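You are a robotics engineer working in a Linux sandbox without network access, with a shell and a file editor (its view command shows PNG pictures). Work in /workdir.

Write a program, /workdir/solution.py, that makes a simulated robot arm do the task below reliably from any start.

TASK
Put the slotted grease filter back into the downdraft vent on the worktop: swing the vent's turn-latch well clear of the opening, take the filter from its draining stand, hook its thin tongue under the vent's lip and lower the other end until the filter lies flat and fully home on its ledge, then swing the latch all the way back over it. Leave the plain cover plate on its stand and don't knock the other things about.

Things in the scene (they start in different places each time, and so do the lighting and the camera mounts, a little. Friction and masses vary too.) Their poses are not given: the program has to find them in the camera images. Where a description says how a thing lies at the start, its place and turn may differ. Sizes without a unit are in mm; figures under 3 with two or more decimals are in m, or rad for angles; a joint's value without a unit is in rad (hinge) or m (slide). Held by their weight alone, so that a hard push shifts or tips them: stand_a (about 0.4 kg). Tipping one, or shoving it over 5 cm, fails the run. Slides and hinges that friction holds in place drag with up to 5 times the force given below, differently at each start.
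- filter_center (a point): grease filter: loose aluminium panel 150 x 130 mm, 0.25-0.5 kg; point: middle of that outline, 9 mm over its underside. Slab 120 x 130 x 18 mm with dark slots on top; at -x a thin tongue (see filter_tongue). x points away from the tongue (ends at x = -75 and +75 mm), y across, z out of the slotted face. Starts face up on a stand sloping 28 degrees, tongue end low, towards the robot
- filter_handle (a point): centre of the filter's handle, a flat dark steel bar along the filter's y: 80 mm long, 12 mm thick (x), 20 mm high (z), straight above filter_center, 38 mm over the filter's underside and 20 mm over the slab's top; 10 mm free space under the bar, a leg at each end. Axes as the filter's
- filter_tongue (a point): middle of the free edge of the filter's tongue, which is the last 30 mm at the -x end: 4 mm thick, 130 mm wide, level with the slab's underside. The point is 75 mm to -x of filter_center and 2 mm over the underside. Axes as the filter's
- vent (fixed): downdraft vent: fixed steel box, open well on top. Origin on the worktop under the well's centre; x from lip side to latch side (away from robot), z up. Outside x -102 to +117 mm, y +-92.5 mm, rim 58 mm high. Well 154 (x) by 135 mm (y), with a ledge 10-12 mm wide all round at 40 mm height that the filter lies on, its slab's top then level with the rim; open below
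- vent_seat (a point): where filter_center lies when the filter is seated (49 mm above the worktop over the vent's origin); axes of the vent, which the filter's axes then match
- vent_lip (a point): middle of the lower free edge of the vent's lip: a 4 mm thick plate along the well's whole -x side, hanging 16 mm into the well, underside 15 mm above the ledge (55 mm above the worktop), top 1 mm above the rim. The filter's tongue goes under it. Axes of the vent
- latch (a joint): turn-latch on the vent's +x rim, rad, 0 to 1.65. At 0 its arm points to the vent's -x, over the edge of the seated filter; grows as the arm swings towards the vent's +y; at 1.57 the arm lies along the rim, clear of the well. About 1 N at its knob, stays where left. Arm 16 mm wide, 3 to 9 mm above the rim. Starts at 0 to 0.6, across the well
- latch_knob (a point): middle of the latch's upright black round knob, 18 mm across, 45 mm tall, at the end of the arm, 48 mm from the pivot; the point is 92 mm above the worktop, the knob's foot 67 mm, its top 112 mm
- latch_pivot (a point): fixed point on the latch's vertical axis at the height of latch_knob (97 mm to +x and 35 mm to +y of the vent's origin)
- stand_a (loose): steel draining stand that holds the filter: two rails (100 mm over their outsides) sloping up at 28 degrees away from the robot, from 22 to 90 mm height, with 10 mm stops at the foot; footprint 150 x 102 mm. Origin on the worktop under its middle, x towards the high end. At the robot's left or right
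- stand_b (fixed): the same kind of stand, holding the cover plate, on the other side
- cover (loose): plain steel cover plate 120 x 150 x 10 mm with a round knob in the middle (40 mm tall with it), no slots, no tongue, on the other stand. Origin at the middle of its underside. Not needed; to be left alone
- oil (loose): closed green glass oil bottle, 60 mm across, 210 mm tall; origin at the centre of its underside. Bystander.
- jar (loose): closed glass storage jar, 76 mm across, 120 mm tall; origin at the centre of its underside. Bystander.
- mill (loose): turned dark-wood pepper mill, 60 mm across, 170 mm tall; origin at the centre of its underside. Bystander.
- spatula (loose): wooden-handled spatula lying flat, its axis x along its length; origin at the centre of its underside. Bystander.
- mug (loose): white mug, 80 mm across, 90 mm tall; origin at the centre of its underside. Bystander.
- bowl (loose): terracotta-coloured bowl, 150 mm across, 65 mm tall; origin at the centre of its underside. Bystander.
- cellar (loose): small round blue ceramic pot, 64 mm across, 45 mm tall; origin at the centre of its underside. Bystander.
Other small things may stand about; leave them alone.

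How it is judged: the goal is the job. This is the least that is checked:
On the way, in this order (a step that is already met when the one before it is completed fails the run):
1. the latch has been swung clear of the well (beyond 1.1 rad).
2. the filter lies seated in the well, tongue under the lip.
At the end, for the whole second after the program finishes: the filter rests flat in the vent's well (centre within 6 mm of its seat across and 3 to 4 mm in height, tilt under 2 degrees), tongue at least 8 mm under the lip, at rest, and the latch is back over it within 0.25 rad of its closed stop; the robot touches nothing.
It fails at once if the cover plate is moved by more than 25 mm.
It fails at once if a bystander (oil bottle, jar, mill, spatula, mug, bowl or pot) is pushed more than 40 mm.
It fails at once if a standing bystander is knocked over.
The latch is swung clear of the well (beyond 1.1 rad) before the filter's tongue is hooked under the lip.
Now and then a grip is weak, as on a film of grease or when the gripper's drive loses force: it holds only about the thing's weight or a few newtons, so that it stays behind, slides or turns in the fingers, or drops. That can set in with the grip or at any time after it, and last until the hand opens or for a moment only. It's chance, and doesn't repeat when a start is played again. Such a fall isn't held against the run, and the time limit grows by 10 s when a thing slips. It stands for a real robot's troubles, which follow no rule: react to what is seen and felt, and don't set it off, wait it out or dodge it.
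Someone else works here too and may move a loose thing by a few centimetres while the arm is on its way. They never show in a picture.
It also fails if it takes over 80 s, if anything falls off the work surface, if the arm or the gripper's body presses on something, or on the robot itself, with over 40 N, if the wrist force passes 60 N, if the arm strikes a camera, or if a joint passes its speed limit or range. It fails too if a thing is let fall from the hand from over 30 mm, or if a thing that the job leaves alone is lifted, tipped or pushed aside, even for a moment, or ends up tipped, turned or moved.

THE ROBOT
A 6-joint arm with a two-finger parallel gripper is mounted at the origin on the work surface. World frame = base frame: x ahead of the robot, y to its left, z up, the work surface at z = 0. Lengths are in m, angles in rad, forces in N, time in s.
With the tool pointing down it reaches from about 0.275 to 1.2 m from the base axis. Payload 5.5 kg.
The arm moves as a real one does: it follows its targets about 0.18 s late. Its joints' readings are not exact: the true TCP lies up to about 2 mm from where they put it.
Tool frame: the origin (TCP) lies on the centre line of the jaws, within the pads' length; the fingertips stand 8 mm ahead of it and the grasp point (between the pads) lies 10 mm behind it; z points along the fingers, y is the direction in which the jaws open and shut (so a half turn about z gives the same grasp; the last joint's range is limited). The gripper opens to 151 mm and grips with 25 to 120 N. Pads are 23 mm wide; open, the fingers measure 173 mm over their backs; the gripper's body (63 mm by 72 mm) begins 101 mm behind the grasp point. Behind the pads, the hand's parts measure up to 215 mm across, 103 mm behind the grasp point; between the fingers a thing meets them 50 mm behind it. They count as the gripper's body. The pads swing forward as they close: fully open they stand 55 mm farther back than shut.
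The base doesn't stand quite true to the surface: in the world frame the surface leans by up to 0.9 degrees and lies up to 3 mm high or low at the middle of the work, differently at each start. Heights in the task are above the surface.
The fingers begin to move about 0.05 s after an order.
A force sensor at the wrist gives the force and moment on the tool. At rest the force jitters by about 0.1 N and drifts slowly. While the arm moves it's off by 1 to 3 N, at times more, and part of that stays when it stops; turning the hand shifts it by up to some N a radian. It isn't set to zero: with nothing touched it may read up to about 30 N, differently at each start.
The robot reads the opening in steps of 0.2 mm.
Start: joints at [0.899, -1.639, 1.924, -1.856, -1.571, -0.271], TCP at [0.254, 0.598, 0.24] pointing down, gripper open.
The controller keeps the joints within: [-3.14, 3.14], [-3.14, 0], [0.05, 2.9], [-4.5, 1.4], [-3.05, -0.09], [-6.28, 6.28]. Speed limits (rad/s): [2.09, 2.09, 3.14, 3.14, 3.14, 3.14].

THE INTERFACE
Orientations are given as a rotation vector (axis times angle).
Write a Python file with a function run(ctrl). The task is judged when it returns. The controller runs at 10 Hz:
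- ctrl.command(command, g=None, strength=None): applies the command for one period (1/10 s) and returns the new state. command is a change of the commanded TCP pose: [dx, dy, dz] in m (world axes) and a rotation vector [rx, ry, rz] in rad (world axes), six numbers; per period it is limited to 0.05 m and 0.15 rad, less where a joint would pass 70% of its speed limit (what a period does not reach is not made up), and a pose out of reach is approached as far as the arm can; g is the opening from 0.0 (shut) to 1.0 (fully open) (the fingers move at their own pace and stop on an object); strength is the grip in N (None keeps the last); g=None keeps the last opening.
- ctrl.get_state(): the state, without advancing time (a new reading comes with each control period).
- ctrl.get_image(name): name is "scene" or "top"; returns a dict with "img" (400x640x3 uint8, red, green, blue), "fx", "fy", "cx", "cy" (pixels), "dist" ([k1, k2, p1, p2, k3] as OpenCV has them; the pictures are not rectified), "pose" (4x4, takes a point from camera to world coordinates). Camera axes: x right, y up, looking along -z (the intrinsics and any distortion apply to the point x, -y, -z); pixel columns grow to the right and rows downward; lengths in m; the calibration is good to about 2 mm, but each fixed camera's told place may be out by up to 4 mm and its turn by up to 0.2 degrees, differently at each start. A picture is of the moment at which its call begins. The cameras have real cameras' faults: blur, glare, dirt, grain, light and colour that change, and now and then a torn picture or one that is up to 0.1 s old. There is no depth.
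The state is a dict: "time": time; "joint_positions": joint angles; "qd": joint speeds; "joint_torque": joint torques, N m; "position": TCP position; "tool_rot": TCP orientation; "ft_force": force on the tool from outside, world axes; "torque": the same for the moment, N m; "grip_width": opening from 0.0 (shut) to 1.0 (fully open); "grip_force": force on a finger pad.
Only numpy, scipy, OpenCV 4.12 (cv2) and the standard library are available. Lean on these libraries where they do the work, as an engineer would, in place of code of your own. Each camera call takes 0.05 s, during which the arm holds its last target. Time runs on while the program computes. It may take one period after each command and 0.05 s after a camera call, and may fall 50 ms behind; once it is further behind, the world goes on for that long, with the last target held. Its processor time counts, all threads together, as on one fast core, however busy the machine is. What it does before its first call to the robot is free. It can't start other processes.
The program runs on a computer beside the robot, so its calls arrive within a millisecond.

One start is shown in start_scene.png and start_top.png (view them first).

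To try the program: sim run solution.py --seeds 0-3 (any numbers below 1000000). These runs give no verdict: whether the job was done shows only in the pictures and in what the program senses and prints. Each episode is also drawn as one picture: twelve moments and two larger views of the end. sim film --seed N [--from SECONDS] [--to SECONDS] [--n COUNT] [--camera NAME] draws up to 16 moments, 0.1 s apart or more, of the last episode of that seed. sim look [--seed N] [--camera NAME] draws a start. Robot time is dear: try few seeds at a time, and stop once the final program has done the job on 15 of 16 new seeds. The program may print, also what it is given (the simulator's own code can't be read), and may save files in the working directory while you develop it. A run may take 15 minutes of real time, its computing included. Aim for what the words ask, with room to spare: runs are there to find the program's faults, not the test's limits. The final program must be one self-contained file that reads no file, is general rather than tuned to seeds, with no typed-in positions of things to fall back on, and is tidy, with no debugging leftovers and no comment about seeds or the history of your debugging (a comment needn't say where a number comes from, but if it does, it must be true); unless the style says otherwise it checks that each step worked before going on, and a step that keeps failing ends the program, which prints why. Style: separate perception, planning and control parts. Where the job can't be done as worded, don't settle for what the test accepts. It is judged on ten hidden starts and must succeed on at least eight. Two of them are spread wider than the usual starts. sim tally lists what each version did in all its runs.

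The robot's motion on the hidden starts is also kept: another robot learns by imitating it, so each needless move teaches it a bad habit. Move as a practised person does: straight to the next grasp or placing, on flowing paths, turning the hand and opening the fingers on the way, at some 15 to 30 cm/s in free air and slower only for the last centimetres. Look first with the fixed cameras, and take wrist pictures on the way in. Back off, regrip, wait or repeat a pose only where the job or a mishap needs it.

View /workdir/start_scene.png

View /workdir/start_top.png

```bash
cd /workdir; ls -la; sim --help; sim run --help; sim look --help; sim film --help; nproc; python3 -c "import cv2,scipy,numpy;print(cv2.__version__,scipy.__version__,numpy.__version__)"
```

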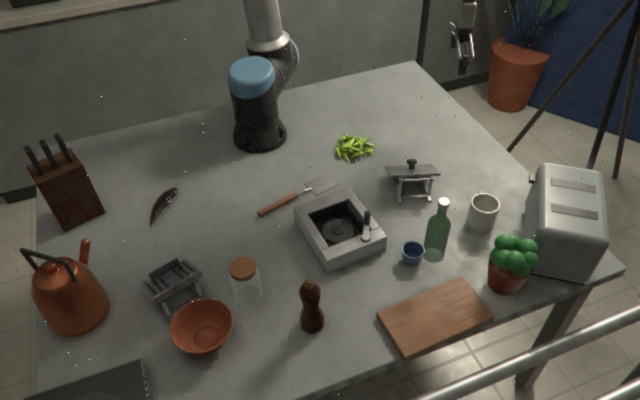

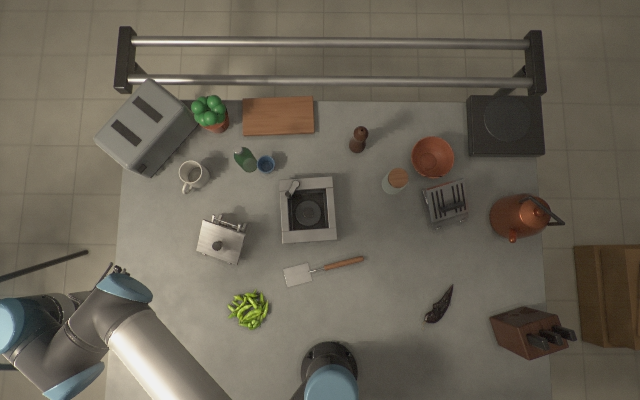

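```text
total 652
drwxr-xr-x  3 agent agent   4096 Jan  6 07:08 .
drwxr-xr-x 23 root  root    4096 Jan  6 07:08 ..
drwxr-xr-x  2 agent agent   4096 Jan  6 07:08 pics
-rw-r--r--  1 agent agent 323483 Jan  1  1970 start_scene.png
-rw-r--r--  1 agent agent 331415 Jan  1  1970 start_top.png
usage: sim [-h] {run,look,film,tally} ...

positional arguments:
  {run,look,film,tally}

options:
  -h, --help            show this help message and exit
usage: sim run [-h] [--seeds SEEDS] [--film] program

positional arguments:
  program

options:
  -h, --help     show this help message and exit
  --seeds SEEDS
  --film
usage: sim look [-h] [--seed SEED] [--camera CAMERA]

options:
  -h, --help       show this help message and exit
  --seed SEED
  --camera CAMERA
usage: sim film [-h] [--seed SEED] [--from START] [--to STOP] [--n N]
                [--camera CAMERA]

options:
  -h, --help       show this help message and exit
  --seed SEED
  --from START
  --to STOP
  --n N
  --camera CAMERA
4
4.12.0 1.16.1 2.3.5
```

```bash
cd /workdir; mkdir -p data; cat > grab.py <<'E'
import numpy as np, pickle, time, glob
def run(ctrl):
    s=ctrl.get_state(); print(s)
    out={'state':s,'scene':[],'top':[]}
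    for i in range(4):
        for n in ('scene','top'):
            out[n].append(ctrl.get_image(n))
    for n in ('scene','top'):
        print({k:v for k,v in out[n][0].items() if k!='img'})
    print(ctrl.get_state()['time'], [a for a in dir(ctrl) if a[0]!='_'])
    k=len(glob.glob('/workdir/data/g*.pkl'))
    pickle.dump(out,open('/workdir/data/g%d.pkl'%k,'wb'))
E
time sim run grab.py --seeds 0; ls data pics; sim look --seed 1; ls pics
```

```text
seed 0: ran (1.7 s)
  peaks (forces smoothed over 0.04 s; joint_speed as a share of its limit): {'wrist_N': 0.04, 'joint_speed': 0.0}
  printed:
    {'time': 0.0, 'joint_positions': array([ 0.89897599, -1.63871325,  1.92424604, -1.85629095, -1.57080005,
           -0.2710625 ]), 'qd': array([ 0.00097437, -0.00083285, -0.00279621, -0.00077894, -0.00269916,
            0.00010067]), 'joint_torque': array([-1.18725193e-02, -4.07817593e+01, -4.70988225e+01, -4.50872111e+00,
           -2.06662425e-02,  1.57215803e-03]), 'position': array([0.2536079 , 0.5984702 , 0.23998734]), 'tool_rot': array([ 2.61913760e+00,  1.73482747e+00, -5.52181928e-05]), 'ft_force': array([  7.5661816 ,  14.68581334, -24.60789767]), 'torque': array([ 0.35053503, -0.44169712, -0.15510184]), 'grip_force': 0.0, 'grip_width': 0.9998938992042441}
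    {'fx': 507.33333333333337, 'fy': 507.33333333333337, 'cx': 325.72222222222223, 'cy': 213.27777777777777, 'dist': array([-0.0193,  0.    ,  0.    ,  0.    ,  0.    ]), 'pose': array([[ 0.34092894, -0.68854457,  0.64005768,  1.4384212 ],
           [ 0.94000291,  0.24046417, -0.24201553, -0.31069174],
           [ 0.01272754,  0.68416618,  0.72921509,  1.09757303],
           [ 0.        ,  0.        ,  0.        ,  1.        ]])}
    {'fx': 386.4222222222222, 'fy': 386.5611111111111, 'cx': 321.1, 'cy': 199.57777777777778, 'dist': array([ 8.700e-03, -5.664e-02, -3.500e-04,  8.000e-05,  3.764e-02]), 'pose': array([[ 0.01240411,  0.98895984, -0.14766372,  0.35508711],
           [-0.99989393,  0.01114036, -0.00938227,  0.0189113 ],
           [-0.00763366,  0.14776444,  0.98899312,  1.38227995],
           [ 0.        ,  0.        ,  0.        ,  1.        ]])}
    0.4 ['MotionError', 'command', 'get_image', 'get_state']
1 run
data:
g0.pkl

pics:
picture: /workdir/pics/look_1.png
look_1.png

real	0m4.693s
user	0m0.018s
sys	0m0.007s
```

```bash
cd /workdir; sed -i '/print/d; s/    s=ctrl.get_state().*/    s=ctrl.get_state()/' grab.py; sed -i 's/^def run(ctrl):/def run(ctrl):\n    s=ctrl.get_state()/' grab.py; cat grab.py; for s in 1 2 3 4 5 6 7 8 9 10 11; do sim run grab.py --seeds $s | head -1; done; ls data
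cat > mont.py <<'E'
import pickle,cv2,numpy as np,sys
for n in ('top','scene'):
    ims=[pickle.load(open(f'data/g{k}.pkl','rb'))[n][0]['img'] for k in range(12)]
    m=np.vstack([np.hstack(ims[i*3:i*3+3]) for i in range(4)])
    cv2.imwrite(f'pics/m_{n}.png',m[...,::-1])
E
python3 mont.py
```

View /workdir/pics/m_top.png

View /workdir/pics/m_scene.png

```text
import numpy as np, pickle, time, glob
def run(ctrl):
    s=ctrl.get_state()
    out={'state':s,'scene':[],'top':[]}
    for i in range(4):
        for n in ('scene','top'):
            out[n].append(ctrl.get_image(n))
    for n in ('scene','top'):
    k=len(glob.glob('/workdir/data/g*.pkl'))
    pickle.dump(out,open('/workdir/data/g%d.pkl'%k,'wb'))
seed 1: stopped at 0.00 s: the program stopped with an error, or used up its computing time (0.0 s)
seed 2: stopped at 0.00 s: the program stopped with an error, or used up its computing time (0.0 s)
seed 3: stopped at 0.00 s: the program stopped with an error, or used up its computing time (0.0 s)
seed 4: stopped at 0.00 s: the program stopped with an error, or used up its computing time (0.0 s)
seed 5: stopped at 0.00 s: the program stopped with an error, or used up its computing time (0.0 s)
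seed 6: stopped at 0.00 s: the program stopped with an error, or used up its computing time (0.0 s)
seed 7: stopped at 0.00 s: the program stopped with an error, or used up its computing time (0.0 s)
seed 8: stopped at 0.00 s: the program stopped with an error, or used up its computing time (0.0 s)
seed 9: stopped at 0.00 s: the program stopped with an error, or used up its computing time (0.0 s)
seed 10: stopped at 0.00 s: the program stopped with an error, or used up its computing time (0.0 s)
seed 11: stopped at 0.00 s: the program stopped with an error, or used up its computing time (0.0 s)
g0.pkl
Traceback (most recent call last):
  File "/workdir/mont.py", line 3, in <module>
    ims=[pickle.load(open(f'data/g{k}.pkl','rb'))[n][0]['img'] for k in range(12)]
                     ~~~~^^^^^^^^^^^^^^^^^^^^^^^
FileNotFoundError: [Errno 2] No such file or directory: 'data/g1.pkl'
```

```text
The path /workdir/pics/m_top.png does not exist. Please provide a valid path.
```

```text
The path /workdir/pics/m_scene.png does not exist. Please provide a valid path.
```

```bash
cd /workdir; cat > grab.py <<'E'
import numpy as np, pickle, glob
def run(ctrl):
    s=ctrl.get_state()
    out={'state':s,'scene':[],'top':[]}
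    for i in range(4):
        for n in ('scene','top'):
            out[n].append(ctrl.get_image(n))
    k=len(glob.glob('/workdir/data/g*.pkl'))
    pickle.dump(out,open('/workdir/data/g%d.pkl'%k,'wb'))
E
for s in 1 2 3 4 5 6 7 8 9 10 11; do sim run grab.py --seeds $s | head -1; done; ls data; python3 mont.py
```

View /workdir/pics/m_top.png

View /workdir/pics/m_scene.png

```text
seed 1: ran (1.7 s)
seed 2: ran (1.7 s)
seed 3: ran (1.7 s)
seed 4: ran (1.7 s)
seed 5: ran (1.7 s)
seed 6: ran (1.7 s)
seed 7: ran (1.7 s)
seed 8: ran (1.7 s)
seed 9: ran (1.7 s)
seed 10: ran (1.7 s)
seed 11: ran (1.7 s)
g0.pkl
g1.pkl
g10.pkl
g11.pkl
g2.pkl
g3.pkl
g4.pkl
g5.pkl
g6.pkl
g7.pkl
g8.pkl
g9.pkl
```

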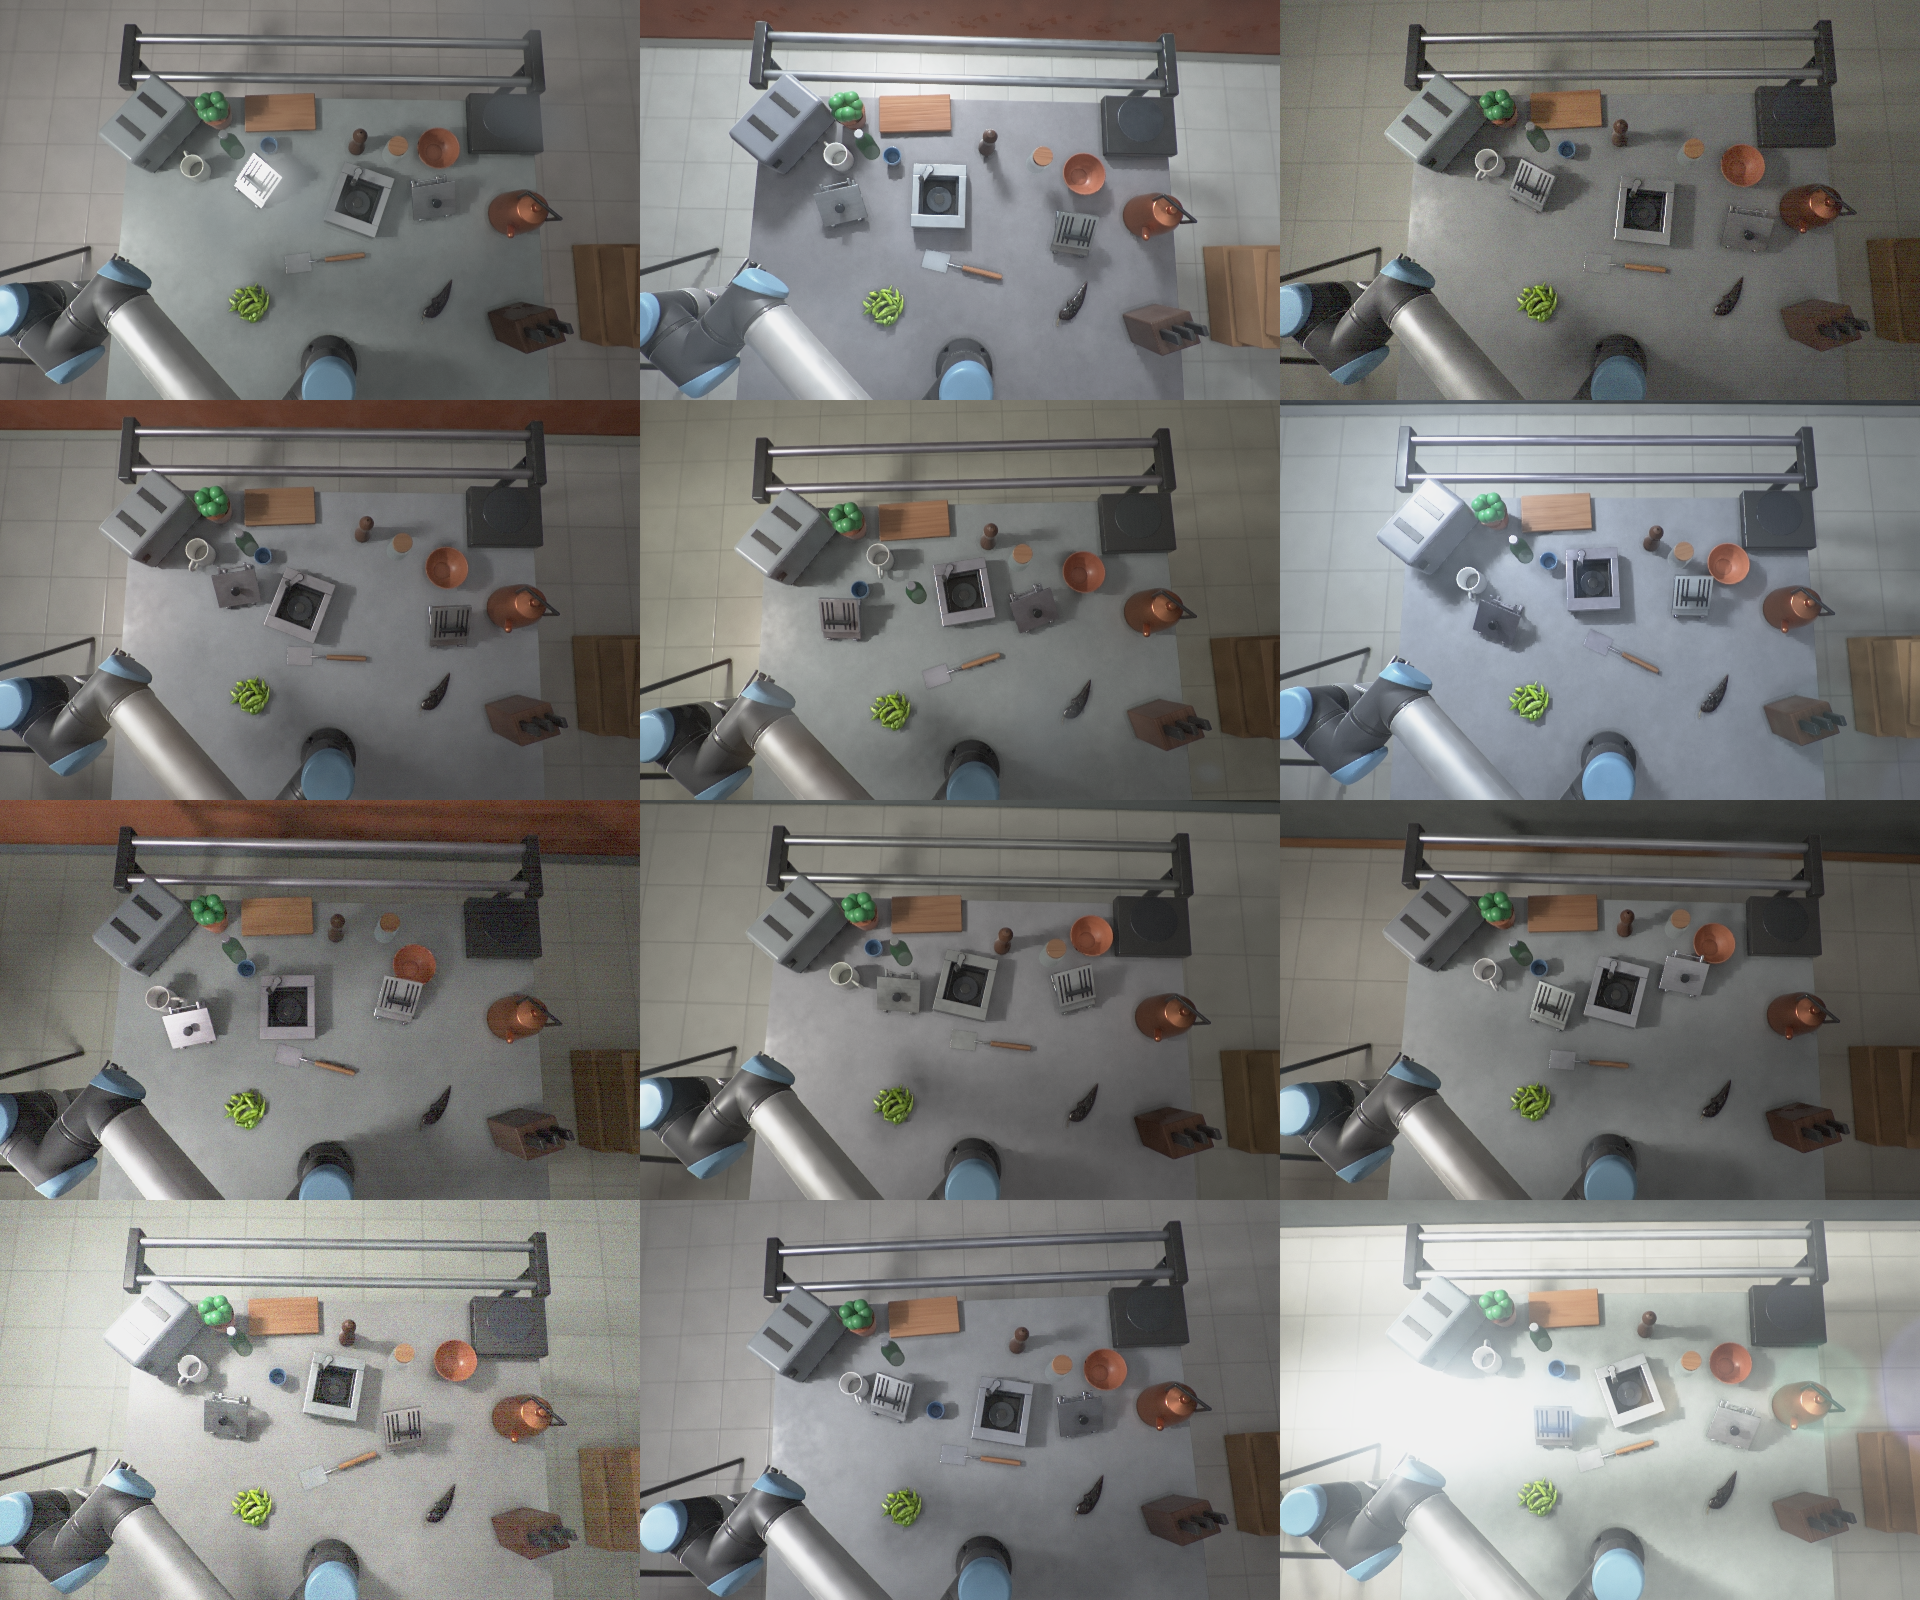

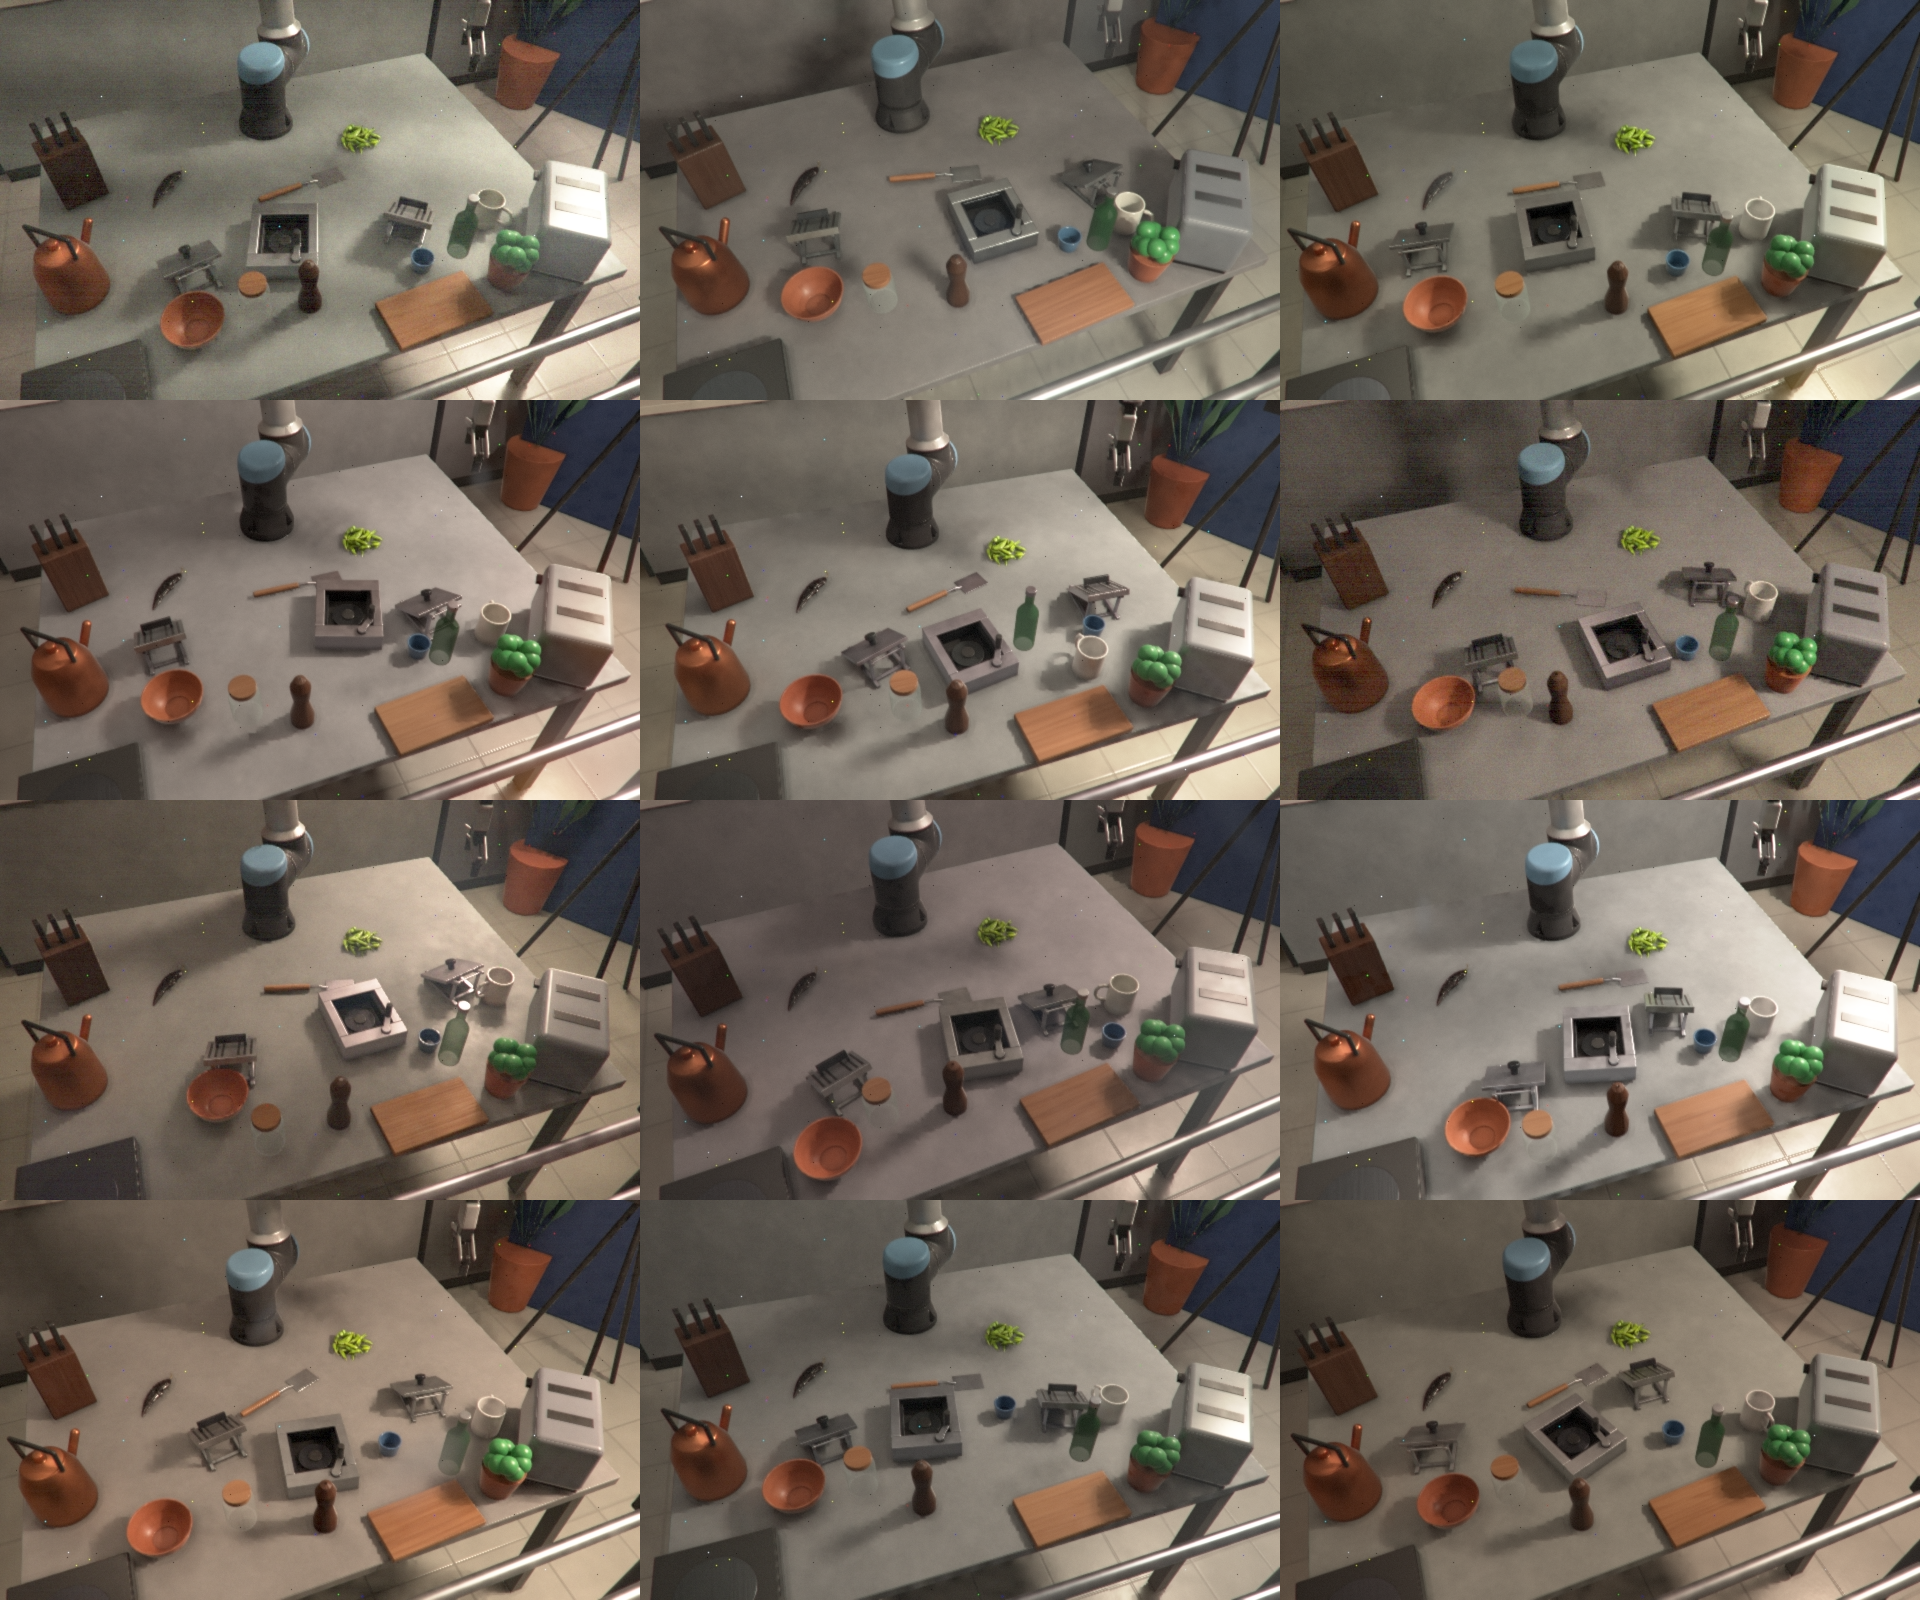

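```bash
cd /workdir; cat > dv.py <<'E'
import pickle,cv2,numpy as np
def load(k): return pickle.load(open(f'/workdir/data/g{k}.pkl','rb'))
def avg(d,n): return np.mean([x['img'].astype(np.float32) for x in d[n]],0)
def crop(im,c,r,s):
    x,y=c; a=im[y-r:y+r,x-r:x+r]; a=(a-a.min())/(a.max()-a.min()); a=(a**0.8*255)
    return np.clip(cv2.resize(a,None,fx=s,fy=s,interpolation=cv2.INTER_CUBIC),0,255).astype(np.uint8)[...,::-1]
E
python3 -c "
from dv import *
R=[]
for k,v,f,vs,fs in [(1,(300,198),(435,232),(350,220),(175,230)),(3,(302,205),(450,225),(348,215),(162,240)),(8,(338,192),(272,205),(320,245),(388,210))]:
    d=load(k);t=avg(d,'top');s=avg(d,'scene')
    R.append(np.hstack([crop(t,v,48,5),crop(t,f,40,6),crop(s,vs,48,5),crop(s,fs,40,6)]))
cv2.imwrite('pics/z.png',np.vstack(R))
"
```

View /workdir/pics/z.png

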